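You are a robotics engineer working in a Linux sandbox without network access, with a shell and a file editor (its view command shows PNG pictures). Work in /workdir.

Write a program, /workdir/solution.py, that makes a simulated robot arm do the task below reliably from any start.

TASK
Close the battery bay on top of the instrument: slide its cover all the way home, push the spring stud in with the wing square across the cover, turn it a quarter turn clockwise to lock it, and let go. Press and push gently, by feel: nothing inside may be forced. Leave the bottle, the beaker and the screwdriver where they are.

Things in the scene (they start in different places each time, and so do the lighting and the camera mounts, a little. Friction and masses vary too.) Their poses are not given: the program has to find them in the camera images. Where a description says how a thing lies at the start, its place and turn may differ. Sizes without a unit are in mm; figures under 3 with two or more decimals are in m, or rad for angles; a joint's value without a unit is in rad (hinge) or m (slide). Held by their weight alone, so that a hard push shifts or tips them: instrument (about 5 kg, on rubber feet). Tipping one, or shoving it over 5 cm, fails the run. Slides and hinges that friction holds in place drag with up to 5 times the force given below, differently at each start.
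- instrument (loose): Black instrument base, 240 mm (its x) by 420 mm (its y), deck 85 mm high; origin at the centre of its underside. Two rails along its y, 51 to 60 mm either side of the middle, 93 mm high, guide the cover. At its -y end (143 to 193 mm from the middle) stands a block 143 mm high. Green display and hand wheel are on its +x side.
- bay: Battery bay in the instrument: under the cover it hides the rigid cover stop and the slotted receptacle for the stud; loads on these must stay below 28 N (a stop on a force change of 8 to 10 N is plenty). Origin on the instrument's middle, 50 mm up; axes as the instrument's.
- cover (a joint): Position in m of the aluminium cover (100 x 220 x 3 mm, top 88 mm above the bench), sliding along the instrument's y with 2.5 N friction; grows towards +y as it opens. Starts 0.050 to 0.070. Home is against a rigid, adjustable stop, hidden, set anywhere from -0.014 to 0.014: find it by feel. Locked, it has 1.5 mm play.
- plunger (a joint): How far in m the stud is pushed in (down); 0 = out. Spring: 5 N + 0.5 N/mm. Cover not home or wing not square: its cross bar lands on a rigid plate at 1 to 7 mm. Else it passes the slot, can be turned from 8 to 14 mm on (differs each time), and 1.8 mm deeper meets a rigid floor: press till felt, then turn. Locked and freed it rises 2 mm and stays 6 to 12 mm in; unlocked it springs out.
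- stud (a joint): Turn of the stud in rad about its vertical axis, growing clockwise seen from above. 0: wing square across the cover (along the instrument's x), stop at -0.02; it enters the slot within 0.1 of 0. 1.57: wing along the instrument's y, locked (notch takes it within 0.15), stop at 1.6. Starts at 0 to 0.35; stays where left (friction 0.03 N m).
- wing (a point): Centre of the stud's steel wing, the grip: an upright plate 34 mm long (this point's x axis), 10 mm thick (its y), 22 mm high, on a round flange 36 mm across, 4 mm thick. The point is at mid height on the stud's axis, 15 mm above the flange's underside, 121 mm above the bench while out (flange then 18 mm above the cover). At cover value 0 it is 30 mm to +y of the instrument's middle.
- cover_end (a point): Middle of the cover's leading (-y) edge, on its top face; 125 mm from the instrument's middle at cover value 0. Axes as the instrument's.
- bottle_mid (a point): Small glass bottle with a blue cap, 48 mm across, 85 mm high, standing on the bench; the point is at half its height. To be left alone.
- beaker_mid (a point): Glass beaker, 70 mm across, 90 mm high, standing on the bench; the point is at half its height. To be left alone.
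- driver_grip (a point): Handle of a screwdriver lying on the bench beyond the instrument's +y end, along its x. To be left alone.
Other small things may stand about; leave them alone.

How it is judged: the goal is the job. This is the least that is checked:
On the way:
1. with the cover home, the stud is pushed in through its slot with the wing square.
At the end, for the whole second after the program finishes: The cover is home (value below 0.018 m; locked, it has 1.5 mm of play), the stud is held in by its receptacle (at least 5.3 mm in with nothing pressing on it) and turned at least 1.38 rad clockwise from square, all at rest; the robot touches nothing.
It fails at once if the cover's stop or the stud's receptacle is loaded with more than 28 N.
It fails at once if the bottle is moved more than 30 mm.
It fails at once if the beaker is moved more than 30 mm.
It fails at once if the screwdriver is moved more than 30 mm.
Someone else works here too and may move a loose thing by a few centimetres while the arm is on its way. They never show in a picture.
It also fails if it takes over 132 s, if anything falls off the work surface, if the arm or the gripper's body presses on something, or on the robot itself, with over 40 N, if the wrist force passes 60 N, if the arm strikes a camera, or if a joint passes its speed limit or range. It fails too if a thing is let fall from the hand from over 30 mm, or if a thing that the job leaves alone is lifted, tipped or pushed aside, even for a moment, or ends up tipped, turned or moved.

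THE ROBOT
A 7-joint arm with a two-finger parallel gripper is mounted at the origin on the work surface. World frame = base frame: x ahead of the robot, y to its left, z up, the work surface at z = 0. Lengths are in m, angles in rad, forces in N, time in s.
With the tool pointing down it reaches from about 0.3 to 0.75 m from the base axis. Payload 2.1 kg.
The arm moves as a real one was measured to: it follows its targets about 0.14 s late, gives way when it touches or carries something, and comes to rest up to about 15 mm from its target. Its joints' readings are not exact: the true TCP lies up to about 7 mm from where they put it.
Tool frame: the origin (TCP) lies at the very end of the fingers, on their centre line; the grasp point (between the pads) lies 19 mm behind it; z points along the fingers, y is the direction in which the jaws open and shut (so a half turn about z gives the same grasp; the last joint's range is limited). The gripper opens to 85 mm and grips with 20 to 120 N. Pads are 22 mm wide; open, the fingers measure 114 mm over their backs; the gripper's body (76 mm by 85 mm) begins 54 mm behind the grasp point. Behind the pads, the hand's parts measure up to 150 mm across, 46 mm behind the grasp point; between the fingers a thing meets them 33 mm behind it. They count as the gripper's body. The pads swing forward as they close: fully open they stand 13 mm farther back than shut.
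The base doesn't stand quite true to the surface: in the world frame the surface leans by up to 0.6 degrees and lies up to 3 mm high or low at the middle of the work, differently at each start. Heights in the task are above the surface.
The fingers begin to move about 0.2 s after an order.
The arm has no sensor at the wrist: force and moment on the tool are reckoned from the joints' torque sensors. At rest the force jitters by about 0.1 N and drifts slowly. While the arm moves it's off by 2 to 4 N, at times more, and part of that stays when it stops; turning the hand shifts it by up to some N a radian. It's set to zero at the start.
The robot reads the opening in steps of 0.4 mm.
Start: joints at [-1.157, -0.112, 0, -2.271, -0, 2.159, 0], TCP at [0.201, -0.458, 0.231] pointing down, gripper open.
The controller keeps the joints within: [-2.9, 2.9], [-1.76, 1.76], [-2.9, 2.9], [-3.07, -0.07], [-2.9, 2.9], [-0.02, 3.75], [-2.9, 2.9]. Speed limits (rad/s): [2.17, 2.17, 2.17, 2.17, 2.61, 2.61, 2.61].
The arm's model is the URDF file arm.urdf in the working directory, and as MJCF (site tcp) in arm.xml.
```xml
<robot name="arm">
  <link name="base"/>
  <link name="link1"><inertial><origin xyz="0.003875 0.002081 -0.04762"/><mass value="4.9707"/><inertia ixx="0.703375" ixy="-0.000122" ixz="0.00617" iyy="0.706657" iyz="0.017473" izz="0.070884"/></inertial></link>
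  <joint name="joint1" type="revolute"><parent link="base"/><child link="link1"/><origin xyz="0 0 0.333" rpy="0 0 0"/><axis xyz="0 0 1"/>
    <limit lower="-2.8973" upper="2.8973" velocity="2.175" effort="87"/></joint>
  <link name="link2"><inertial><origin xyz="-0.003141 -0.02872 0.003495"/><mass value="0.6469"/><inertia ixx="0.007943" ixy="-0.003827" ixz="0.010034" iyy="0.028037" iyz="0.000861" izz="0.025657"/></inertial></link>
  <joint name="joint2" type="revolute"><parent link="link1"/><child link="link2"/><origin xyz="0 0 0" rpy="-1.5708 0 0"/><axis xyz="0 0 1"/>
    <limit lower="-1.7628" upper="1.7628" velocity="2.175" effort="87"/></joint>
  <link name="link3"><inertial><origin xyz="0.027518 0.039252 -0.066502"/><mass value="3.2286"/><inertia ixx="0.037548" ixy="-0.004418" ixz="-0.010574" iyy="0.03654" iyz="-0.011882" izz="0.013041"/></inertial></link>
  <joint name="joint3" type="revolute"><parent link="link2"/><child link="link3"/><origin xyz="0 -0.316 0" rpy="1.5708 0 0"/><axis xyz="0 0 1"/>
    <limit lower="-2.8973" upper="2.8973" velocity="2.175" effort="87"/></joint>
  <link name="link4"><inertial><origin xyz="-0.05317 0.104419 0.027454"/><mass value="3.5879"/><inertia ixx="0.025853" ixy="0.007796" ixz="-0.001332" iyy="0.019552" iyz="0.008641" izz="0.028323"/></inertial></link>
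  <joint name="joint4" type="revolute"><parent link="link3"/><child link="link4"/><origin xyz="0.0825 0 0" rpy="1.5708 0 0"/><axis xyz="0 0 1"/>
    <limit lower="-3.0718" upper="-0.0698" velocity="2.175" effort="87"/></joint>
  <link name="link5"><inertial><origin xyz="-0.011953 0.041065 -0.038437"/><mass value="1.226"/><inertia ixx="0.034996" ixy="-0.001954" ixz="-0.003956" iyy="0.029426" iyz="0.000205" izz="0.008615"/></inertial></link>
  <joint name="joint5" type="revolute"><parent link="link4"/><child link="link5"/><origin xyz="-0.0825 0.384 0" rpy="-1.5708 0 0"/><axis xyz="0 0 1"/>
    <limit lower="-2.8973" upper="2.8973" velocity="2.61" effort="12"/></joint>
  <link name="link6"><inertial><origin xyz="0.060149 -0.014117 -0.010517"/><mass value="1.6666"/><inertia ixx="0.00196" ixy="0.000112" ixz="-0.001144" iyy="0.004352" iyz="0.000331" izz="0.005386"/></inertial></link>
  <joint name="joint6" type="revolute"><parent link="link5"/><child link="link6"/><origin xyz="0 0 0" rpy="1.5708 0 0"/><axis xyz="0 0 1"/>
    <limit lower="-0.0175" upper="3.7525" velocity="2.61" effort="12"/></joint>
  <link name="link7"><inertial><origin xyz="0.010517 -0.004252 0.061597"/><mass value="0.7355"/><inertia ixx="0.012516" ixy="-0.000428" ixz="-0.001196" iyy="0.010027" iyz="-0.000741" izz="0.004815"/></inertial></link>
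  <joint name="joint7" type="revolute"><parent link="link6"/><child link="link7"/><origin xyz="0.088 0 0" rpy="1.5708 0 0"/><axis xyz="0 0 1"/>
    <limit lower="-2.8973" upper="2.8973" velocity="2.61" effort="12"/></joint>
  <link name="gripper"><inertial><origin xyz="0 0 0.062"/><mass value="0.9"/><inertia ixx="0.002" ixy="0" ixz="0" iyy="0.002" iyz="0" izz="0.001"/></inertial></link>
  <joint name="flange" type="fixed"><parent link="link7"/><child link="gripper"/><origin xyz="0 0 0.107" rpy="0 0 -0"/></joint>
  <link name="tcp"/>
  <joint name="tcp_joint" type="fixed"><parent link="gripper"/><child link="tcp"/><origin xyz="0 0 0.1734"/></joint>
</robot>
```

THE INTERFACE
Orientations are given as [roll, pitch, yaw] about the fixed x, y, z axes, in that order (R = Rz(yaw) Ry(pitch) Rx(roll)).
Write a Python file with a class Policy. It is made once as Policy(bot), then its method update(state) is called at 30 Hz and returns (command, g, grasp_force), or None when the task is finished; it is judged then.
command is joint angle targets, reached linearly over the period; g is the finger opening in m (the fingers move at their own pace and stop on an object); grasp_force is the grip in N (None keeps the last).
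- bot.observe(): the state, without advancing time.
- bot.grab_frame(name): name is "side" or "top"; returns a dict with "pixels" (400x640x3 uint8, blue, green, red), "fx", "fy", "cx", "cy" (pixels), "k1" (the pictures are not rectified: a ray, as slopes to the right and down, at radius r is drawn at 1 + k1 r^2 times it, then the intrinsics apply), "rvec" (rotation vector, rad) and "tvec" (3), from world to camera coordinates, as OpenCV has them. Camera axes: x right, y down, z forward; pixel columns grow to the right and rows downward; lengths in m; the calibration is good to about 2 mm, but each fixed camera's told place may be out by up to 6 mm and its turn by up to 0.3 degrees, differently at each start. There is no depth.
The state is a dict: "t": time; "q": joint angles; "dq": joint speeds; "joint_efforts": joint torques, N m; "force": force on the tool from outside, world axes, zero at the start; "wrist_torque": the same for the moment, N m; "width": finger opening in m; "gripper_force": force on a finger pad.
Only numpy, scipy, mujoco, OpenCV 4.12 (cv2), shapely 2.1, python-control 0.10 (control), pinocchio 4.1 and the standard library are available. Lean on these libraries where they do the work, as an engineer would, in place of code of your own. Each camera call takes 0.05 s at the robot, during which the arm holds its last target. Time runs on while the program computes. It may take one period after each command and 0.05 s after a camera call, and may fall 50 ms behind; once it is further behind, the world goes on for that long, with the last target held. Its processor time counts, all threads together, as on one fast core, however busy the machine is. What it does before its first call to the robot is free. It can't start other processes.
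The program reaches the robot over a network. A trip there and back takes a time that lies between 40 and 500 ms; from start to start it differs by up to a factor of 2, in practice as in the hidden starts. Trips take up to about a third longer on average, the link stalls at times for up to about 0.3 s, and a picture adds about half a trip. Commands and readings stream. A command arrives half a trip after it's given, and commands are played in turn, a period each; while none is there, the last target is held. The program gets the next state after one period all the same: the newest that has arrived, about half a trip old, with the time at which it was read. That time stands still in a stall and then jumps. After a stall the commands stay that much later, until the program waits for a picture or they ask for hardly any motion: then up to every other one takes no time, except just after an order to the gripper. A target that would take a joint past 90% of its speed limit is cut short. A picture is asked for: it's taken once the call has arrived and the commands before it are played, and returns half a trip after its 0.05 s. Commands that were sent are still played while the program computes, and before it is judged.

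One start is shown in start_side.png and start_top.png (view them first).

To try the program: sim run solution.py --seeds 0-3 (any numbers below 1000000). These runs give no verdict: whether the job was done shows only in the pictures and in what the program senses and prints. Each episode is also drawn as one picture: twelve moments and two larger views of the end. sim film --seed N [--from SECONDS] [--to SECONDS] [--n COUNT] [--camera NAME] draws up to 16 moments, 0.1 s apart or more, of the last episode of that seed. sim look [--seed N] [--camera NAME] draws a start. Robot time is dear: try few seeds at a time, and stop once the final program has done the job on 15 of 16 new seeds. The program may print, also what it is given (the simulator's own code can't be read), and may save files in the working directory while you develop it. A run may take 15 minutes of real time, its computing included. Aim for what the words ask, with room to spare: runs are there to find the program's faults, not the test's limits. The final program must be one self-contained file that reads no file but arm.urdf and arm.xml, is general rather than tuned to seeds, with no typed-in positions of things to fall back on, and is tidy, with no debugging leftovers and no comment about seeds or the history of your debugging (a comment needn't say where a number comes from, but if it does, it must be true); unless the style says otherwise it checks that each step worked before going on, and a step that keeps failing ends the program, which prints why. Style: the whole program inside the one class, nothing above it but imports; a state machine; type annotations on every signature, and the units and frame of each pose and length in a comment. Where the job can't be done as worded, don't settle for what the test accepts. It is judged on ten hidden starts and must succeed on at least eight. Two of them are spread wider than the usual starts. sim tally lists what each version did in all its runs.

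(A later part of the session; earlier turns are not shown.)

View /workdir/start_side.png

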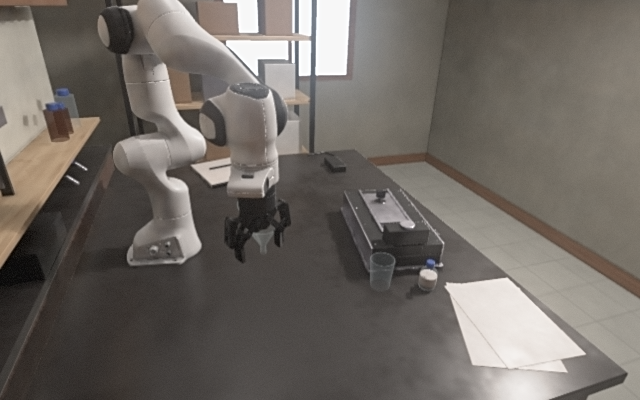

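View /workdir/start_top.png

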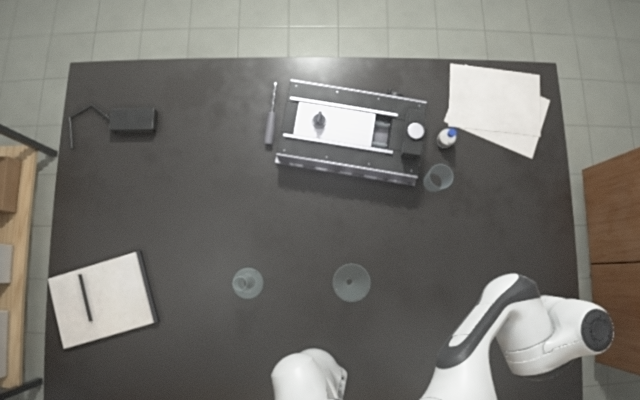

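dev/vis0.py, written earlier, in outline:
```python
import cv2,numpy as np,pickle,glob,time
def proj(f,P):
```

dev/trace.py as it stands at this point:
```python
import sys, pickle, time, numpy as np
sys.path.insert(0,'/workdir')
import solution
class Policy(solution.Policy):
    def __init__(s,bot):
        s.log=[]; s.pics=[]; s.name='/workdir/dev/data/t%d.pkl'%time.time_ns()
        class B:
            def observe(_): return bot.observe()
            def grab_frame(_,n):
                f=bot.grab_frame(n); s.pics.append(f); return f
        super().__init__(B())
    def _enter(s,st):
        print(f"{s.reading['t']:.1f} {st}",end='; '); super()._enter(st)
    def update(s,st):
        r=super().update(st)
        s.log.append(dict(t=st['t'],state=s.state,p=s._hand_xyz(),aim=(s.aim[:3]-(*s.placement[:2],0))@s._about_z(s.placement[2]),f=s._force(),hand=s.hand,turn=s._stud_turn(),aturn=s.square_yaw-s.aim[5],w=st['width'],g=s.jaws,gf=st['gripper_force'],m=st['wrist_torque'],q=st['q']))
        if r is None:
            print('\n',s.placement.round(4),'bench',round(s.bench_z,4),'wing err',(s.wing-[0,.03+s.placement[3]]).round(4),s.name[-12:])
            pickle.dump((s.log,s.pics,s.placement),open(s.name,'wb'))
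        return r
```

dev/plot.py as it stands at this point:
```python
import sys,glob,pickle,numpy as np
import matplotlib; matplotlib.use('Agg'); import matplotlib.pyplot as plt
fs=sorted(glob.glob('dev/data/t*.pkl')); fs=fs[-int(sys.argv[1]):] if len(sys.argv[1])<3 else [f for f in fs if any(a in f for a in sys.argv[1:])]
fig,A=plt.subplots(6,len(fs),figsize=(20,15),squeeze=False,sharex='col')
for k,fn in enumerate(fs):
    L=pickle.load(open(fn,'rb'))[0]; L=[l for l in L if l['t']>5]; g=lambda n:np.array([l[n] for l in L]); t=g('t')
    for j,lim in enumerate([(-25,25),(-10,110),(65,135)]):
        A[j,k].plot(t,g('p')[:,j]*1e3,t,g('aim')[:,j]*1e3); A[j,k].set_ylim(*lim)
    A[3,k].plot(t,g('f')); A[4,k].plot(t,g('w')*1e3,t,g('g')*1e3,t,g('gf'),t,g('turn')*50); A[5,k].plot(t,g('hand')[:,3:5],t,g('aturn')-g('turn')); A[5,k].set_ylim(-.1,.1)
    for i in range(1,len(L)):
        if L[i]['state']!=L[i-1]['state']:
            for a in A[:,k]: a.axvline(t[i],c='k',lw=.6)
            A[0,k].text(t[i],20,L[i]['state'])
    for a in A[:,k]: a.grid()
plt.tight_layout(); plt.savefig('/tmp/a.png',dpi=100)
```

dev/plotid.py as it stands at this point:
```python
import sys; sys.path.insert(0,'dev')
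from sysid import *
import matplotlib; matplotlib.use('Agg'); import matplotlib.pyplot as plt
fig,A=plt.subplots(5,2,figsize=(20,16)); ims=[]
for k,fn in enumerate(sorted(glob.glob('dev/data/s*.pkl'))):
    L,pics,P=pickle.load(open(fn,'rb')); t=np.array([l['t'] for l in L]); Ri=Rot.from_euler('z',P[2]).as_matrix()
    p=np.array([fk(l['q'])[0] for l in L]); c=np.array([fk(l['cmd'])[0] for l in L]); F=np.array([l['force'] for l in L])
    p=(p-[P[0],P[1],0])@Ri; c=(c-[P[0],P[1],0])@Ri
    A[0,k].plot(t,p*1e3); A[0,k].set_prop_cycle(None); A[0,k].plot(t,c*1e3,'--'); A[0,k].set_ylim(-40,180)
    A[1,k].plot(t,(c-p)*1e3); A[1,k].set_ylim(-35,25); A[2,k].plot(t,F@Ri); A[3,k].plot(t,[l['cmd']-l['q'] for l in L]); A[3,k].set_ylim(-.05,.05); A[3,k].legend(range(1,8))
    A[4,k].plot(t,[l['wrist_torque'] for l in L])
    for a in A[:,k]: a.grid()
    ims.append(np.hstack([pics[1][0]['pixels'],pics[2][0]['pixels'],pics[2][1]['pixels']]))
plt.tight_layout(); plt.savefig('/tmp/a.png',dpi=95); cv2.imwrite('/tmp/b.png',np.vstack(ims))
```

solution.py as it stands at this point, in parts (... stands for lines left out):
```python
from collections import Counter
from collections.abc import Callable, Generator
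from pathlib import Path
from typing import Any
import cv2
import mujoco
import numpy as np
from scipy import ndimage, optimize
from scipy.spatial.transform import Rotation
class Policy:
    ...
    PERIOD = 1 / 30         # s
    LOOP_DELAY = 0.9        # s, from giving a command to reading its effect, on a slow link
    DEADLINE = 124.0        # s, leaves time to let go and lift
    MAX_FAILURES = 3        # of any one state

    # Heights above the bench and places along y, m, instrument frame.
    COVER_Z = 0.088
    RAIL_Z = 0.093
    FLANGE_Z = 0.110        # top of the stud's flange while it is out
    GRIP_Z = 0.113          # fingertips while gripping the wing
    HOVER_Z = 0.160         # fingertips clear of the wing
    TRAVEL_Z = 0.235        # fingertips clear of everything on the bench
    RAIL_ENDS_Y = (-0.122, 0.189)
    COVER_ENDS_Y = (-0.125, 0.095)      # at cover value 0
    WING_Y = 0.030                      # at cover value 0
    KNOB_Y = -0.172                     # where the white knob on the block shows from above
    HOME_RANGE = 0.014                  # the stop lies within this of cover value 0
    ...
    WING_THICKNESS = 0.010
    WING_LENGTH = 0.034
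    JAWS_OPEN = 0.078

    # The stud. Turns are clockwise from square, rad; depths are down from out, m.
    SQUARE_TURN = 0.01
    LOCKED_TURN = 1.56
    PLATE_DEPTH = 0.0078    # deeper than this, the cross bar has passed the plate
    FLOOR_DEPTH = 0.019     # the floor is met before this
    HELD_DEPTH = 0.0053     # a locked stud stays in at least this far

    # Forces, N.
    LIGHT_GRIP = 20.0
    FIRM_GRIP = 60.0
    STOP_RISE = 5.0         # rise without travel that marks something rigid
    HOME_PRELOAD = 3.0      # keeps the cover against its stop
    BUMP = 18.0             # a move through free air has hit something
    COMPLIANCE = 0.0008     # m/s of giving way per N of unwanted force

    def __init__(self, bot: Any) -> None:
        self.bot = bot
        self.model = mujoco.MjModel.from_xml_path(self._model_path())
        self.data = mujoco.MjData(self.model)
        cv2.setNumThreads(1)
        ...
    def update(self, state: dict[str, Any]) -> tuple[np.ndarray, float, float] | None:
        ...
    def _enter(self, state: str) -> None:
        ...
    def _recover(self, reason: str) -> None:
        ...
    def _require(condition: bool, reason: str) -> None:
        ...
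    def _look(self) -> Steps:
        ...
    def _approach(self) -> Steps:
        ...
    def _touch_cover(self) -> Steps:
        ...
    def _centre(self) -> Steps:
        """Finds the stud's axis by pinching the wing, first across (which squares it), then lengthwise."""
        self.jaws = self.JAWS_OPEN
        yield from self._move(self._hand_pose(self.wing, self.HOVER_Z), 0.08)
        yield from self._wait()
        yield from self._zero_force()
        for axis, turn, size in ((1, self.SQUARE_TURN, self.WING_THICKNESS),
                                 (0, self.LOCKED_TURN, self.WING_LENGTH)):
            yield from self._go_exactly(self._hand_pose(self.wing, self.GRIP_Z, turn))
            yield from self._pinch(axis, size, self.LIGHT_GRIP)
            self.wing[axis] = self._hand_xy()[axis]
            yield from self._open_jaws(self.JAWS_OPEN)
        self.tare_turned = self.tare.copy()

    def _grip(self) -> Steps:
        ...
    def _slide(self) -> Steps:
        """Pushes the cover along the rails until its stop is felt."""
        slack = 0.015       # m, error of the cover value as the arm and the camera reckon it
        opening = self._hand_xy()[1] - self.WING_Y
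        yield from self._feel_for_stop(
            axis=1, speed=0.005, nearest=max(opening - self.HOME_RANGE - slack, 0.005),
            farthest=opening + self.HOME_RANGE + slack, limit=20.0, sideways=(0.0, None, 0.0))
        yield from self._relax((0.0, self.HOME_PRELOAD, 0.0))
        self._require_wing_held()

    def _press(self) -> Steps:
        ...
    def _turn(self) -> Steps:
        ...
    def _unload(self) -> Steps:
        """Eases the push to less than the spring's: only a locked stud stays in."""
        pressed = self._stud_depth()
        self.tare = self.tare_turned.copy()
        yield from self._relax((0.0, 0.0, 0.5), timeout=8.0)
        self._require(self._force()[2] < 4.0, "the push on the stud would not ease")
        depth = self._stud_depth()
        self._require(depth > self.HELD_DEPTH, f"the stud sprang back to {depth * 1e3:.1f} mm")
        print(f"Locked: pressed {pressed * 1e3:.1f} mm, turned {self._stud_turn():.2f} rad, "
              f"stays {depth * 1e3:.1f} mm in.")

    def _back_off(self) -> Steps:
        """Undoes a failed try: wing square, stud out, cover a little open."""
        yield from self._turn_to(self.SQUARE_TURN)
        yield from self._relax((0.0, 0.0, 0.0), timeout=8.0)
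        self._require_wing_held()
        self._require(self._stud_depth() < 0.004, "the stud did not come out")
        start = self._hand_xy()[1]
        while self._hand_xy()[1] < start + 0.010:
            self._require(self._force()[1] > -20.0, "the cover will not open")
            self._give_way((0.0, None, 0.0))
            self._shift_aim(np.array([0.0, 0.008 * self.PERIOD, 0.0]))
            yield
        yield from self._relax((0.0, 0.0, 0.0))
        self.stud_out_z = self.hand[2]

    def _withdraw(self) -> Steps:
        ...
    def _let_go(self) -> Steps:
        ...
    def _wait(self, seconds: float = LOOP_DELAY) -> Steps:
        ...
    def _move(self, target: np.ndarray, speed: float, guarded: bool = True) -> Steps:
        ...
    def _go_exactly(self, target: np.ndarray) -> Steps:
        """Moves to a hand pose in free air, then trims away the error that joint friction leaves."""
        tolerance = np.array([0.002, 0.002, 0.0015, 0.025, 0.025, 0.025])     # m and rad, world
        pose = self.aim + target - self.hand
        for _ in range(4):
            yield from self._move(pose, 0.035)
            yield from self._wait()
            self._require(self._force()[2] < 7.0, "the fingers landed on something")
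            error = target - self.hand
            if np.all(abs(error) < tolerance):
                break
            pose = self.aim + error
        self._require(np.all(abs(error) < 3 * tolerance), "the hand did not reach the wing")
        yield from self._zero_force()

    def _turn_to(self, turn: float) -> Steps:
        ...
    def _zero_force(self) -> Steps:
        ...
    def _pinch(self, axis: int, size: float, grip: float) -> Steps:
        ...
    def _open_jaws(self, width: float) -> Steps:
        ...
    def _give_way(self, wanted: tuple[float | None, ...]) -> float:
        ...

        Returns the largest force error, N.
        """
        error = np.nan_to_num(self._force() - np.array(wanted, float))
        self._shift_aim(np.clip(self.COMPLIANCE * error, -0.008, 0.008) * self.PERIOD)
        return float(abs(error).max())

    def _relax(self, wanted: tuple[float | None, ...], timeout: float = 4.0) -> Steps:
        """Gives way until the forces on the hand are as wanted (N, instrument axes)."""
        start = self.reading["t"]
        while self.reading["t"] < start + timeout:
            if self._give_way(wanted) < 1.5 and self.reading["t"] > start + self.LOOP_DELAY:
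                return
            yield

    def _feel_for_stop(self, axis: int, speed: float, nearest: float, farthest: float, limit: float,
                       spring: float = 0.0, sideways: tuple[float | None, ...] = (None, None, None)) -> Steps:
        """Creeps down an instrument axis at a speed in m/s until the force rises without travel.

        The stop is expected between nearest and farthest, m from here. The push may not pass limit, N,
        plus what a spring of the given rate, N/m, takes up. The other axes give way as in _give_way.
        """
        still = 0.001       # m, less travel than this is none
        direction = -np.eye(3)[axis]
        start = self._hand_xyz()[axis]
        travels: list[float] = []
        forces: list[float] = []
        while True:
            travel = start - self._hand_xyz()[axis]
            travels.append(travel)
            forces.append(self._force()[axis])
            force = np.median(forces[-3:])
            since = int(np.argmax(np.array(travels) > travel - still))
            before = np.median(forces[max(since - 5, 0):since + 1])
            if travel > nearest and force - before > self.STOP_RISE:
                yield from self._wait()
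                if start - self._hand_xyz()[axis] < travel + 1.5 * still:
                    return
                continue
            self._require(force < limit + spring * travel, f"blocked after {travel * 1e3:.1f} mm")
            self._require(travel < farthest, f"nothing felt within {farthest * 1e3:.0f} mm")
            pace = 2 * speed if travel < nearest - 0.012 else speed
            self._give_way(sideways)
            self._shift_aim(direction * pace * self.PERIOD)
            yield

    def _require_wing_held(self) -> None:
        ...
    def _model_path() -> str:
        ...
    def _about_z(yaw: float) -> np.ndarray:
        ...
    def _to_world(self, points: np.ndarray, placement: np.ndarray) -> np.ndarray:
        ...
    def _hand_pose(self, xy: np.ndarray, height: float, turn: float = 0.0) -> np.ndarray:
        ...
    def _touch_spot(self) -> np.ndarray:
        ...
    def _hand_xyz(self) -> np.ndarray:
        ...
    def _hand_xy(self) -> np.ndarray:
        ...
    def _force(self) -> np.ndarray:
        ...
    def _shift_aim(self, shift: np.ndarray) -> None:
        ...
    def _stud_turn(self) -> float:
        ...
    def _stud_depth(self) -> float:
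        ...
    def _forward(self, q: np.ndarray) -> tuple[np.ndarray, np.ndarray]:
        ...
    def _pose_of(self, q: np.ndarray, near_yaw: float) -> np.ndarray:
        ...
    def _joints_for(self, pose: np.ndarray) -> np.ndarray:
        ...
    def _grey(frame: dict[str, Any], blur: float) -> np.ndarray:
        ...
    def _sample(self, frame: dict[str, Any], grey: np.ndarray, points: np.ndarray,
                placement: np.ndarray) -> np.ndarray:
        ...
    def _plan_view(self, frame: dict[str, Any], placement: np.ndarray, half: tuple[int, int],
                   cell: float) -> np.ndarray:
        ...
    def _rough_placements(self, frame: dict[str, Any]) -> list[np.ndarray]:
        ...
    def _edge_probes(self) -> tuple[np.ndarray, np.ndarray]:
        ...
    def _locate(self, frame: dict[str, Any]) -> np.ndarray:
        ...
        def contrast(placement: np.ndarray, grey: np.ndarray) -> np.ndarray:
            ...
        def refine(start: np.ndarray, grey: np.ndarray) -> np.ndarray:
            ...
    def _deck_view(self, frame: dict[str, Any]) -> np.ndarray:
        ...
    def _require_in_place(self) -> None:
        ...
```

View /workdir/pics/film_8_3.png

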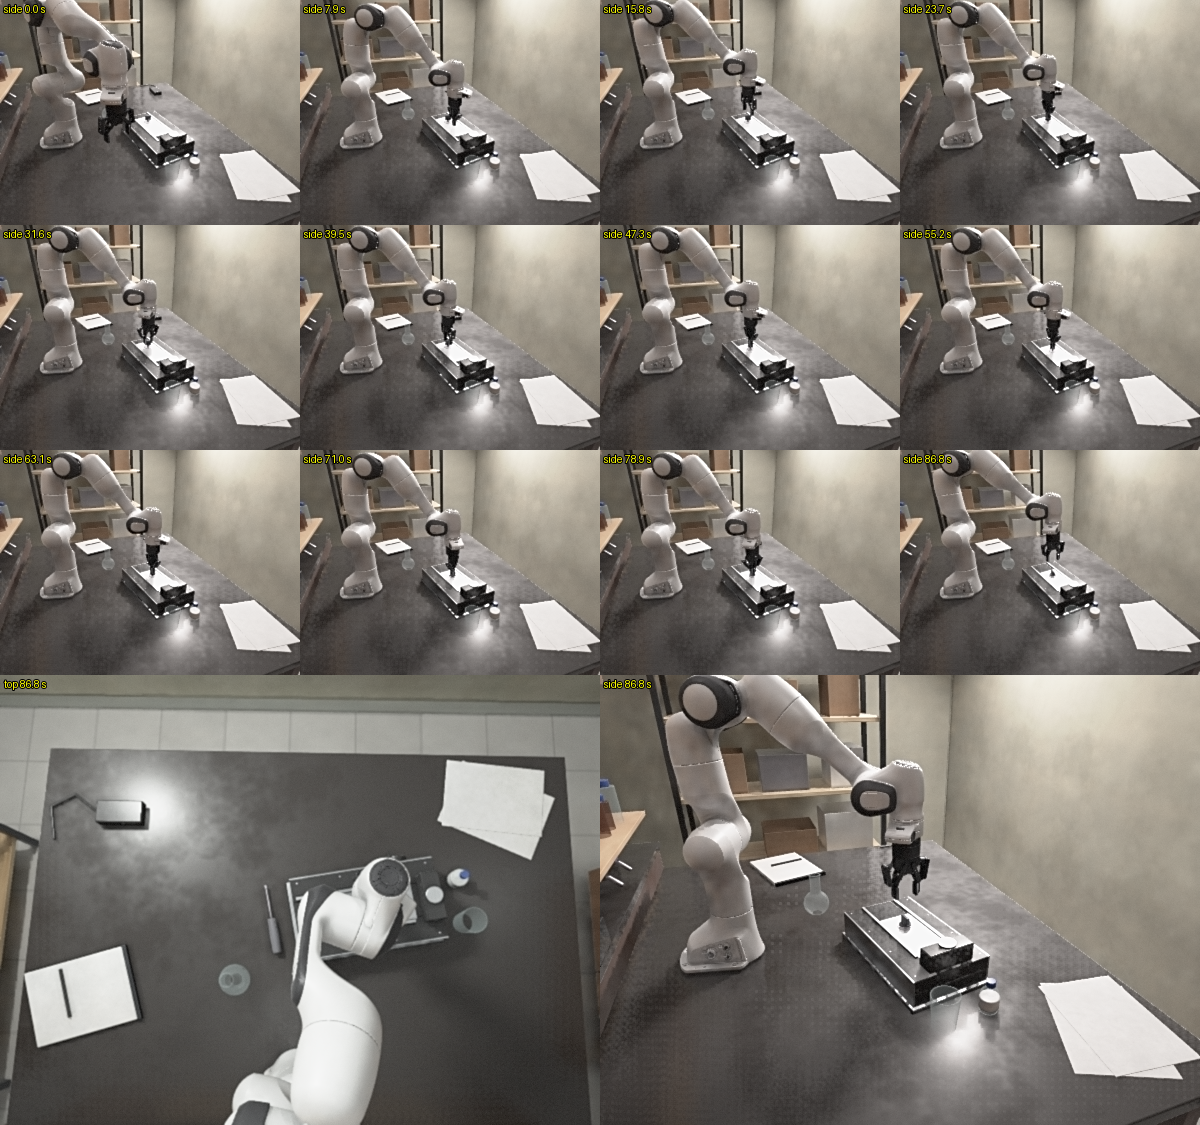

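```bash
cd /workdir; python - <<'E'
s=open('solution.py').read()
def R(a,b):
    global s
    assert s.count(a)==1,a
    s=s.replace(a,b)
R("GRIP_Z = 0.113 ","GRIP_Z = 0.116 ")
R("PLATE_DEPTH = 0.0078","PLATE_DEPTH = 0.0085")
R("FIRM_GRIP = 60.0","FIRM_GRIP = 80.0")
R("COMPLIANCE = 0.0008 ","COMPLIANCE = 0.001  ")
R("tolerance = np.array([0.002, 0.002, 0.0015, 0.025, 0.025, 0.025])     # m and rad, world","tolerance = np.array([0.003, 0.003, 0.0025, 0.03, 0.03, 0.04])      # m and rad, world")
R("< 3 * tolerance","< 2 * tolerance")
R("axis=1, speed=0.005,","axis=1, speed=0.0065,")
R("yield from self._relax((0.0, self.HOME_PRELOAD, 0.0))","yield from self._relax((0.0, self.HOME_PRELOAD, 0.0), timeout=2.5)")
R("""        yield from self._relax((0.0, 0.0, 0.5), timeout=8.0)
        self._require(self._force()[2] < 4.0, "the push on the stud would not ease")
""","""        yield from self._ease_push()
""")
R("""        yield from self._relax((0.0, 0.0, 0.0), timeout=8.0)
""","""        yield from self._ease_push()
""")
R("""    def _feel_for_stop(""",'''    def _ease_push(self) -> Steps:
        """Lifts the aim until the hand presses less than the stud's spring does even when out."""
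        until = self.reading["t"] + 10.0
        while self._force()[2] > 2.0:
            self._require(self.reading["t"] < until, "the push on the stud would not ease")
            self._give_way((0.0, 0.0, -2.0))
            yield
        yield from self._relax((0.0, 0.0, 0.0), timeout=1.5)

    def _feel_for_stop(''')
R("timeout: float = 4.0","timeout: float = 2.5")
R(", 0.0), timeout=2.5)",", 0.0))")
R("""        yield from self._move(self._hand_pose(self.wing, self.HOVER_Z), 0.08)
        yield from self._wait()
        yield from self._zero_force()
""","""        yield from self._move(self._hand_pose(self.wing, self.HOVER_Z), 0.08)
        yield from self._open_jaws(self.JAWS_OPEN)
        yield from self._wait()
        yield from self._zero_force()
""")
open('solution.py','w').write(s)
t=open('dev/trace.py').read()
t=t.replace("        super().__init__(B())","""        super().__init__(B())
        s.states['let_go']=(s._let_go,'final','let_go'); s.states['final']=(s._final,'done','done')
    def _final(s):
        yield from s._withdraw()
        f=s.bot.grab_frame('top'); s.bot.grab_frame('side'); p=s._locate(f); print('final shift',(p-s.placement)[:3].round(4),'cover',p[3].round(4))""")
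open('dev/trace.py','w').write(t)
E
cat > dev/ends.py <<'E'
import sys,glob,pickle,numpy as np,cv2
sys.path.insert(0,'dev')
from vis0 import rect
out=[]
for fn in sorted(glob.glob('dev/data/t*.pkl'))[-int(sys.argv[1]):]:
    L,pics,P=pickle.load(open(fn,'rb'))
    out.append(np.hstack([cv2.putText(rect(f,f['pixels'],P,np.arange(-.14,.14,.001),np.arange(-.33,.3,.001),.09),fn[-12:-4],(5,15),0,.5,(0,0,255)) for f in (pics[0],pics[2],pics[-2])]))
cv2.imwrite('/tmp/b.png',np.vstack(out))
E
sim run dev/trace.py --seeds 4-9; python dev/plot.py 3; python dev/ends.py 6
```

View /tmp/a.png

View /tmp/b.png

```text
seed 4: ran (83.77 s, 0.37 s of it while the program computed)
  peaks (forces smoothed over 0.04 s; joint_speed as a share of its limit): {'wrist_N': 20.59, 'joint_speed': 0.51}
  printed:
    0.0 look; 0.7 approach; 4.0 touch_cover; 12.8 centre; 32.2 grip; 37.6 slide; 50.9 press; 61.2 turn; 65.3 unload; Locked: pressed 15.3 mm, turned 1.54 rad, stays 10.7 mm in.
    72.5 let_go; 75.6 final; final shift [-0.      0.     -0.0001] cover 0.0071
    80.4 done; 
     [0.5901 0.0419 0.1368 0.0609] bench 0.0047 wing err [0.0035 0.0054] 86708886.pkl
seed 5: ran (80.08 s, 0.33 s of it while the program computed)
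  peaks (forces smoothed over 0.04 s; joint_speed as a share of its limit): {'wrist_N': 23.19, 'joint_speed': 0.57}
  printed:
    0.0 look; 0.6 approach; 3.8 touch_cover; 12.2 centre; 28.9 grip; 36.0 slide; 50.6 press; 58.8 turn; 62.8 unload; Locked: pressed 16.3 mm, turned 1.56 rad, stays 11.9 mm in.
    69.3 let_go; 72.5 final; final shift [-0.      0.     -0.0001] cover -0.004
    77.2 done; 
     [ 0.4603  0.0744 -0.2873  0.0496] bench 0.0018 wing err [-0.0015  0.0027] 99971810.pkl
seed 6: ran (79.9 s, 0.36 s of it while the program computed)
  peaks (forces smoothed over 0.04 s; joint_speed as a share of its limit): {'wrist_N': 21.51, 'joint_speed': 0.56}
  printed:
    0.0 look; 0.6 approach; 3.7 touch_cover; 12.2 centre; 30.0 grip; 37.0 slide; 50.2 press; 58.8 turn; 62.8 unload; Locked: pressed 14.4 mm, turned 1.55 rad, stays 10.2 mm in.
    69.2 let_go; 72.3 final; final shift [-0.     -0.0001  0.0005] cover 0.0031
    77.1 done; 
     [ 0.533  -0.0061 -0.333   0.068 ] bench 0.0043 wing err [-0.0006  0.0052] 88414506.pkl
seed 7: ran (86.68 s, 0.37 s of it while the program computed)
  peaks (forces smoothed over 0.04 s; joint_speed as a share of its limit): {'wrist_N': 19.32, 'joint_speed': 0.51}
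  printed:
    0.0 look; 0.8 approach; 5.4 touch_cover; 14.3 centre; 32.4 grip; 39.1 slide; 56.2 press; 64.3 turn; 68.4 unload; Locked: pressed 12.4 mm, turned 1.55 rad, stays 8.1 mm in.
    75.3 let_go; 78.6 final; final shift [-0.0019 -0.0022 -0.0001] cover -0.0128
    83.5 done; 
     [ 0.5863 -0.0367 -0.7608  0.0529] bench 0.0042 wing err [-0.0039  0.003 ] 93858060.pkl
seed 8: ran (88.54 s, 0.38 s of it while the program computed)
  peaks (forces smoothed over 0.04 s; joint_speed as a share of its limit): {'wrist_N': 24.94, 'joint_speed': 0.51}
  printed:
    0.0 look; 0.9 approach; 4.7 touch_cover; 14.1 centre; 34.5 grip; 41.5 slide; 56.3 press; 65.1 turn; 69.1 unload; Locked: pressed 14.3 mm, turned 1.55 rad, stays 9.8 mm in.
    76.3 let_go; 79.7 final; final shift [-0.     -0.     -0.0007] cover -0.0034
    84.9 done; 
     [0.5696 0.1946 0.0776 0.0659] bench 0.0018 wing err [-0.0033  0.0071] 09217624.pkl
seed 9: ran (82.25 s, 0.34 s of it while the program computed)
  peaks (forces smoothed over 0.04 s; joint_speed as a share of its limit): {'wrist_N': 24.02, 'joint_speed': 0.51}
  printed:
    0.0 look; 0.8 approach; 3.8 touch_cover; 12.9 centre; 33.7 grip; 39.4 slide; 51.8 press; 60.4 turn; 65.6 unload; Locked: pressed 10.7 mm, turned 1.56 rad, stays 6.4 mm in.
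    71.3 let_go; 74.4 final; final shift [ 0.     -0.     -0.0001] cover 0.0089
    79.0 done; 
     [ 0.6309 -0.0992  0.3472  0.0631] bench 0.0013 wing err [-0.005   0.0035] 25774757.pkl
seed 4 drawn, picture: /workdir/pics/film_14_4.png
seed 5 drawn, picture: /workdir/pics/film_14_5.png
seed 6 drawn, picture: /workdir/pics/film_14_6.png
seed 7 drawn, picture: /workdir/pics/film_14_7.png
seed 8 drawn, picture: /workdir/pics/film_14_8.png
seed 9 drawn, picture: /workdir/pics/film_14_9.png
6 run
```

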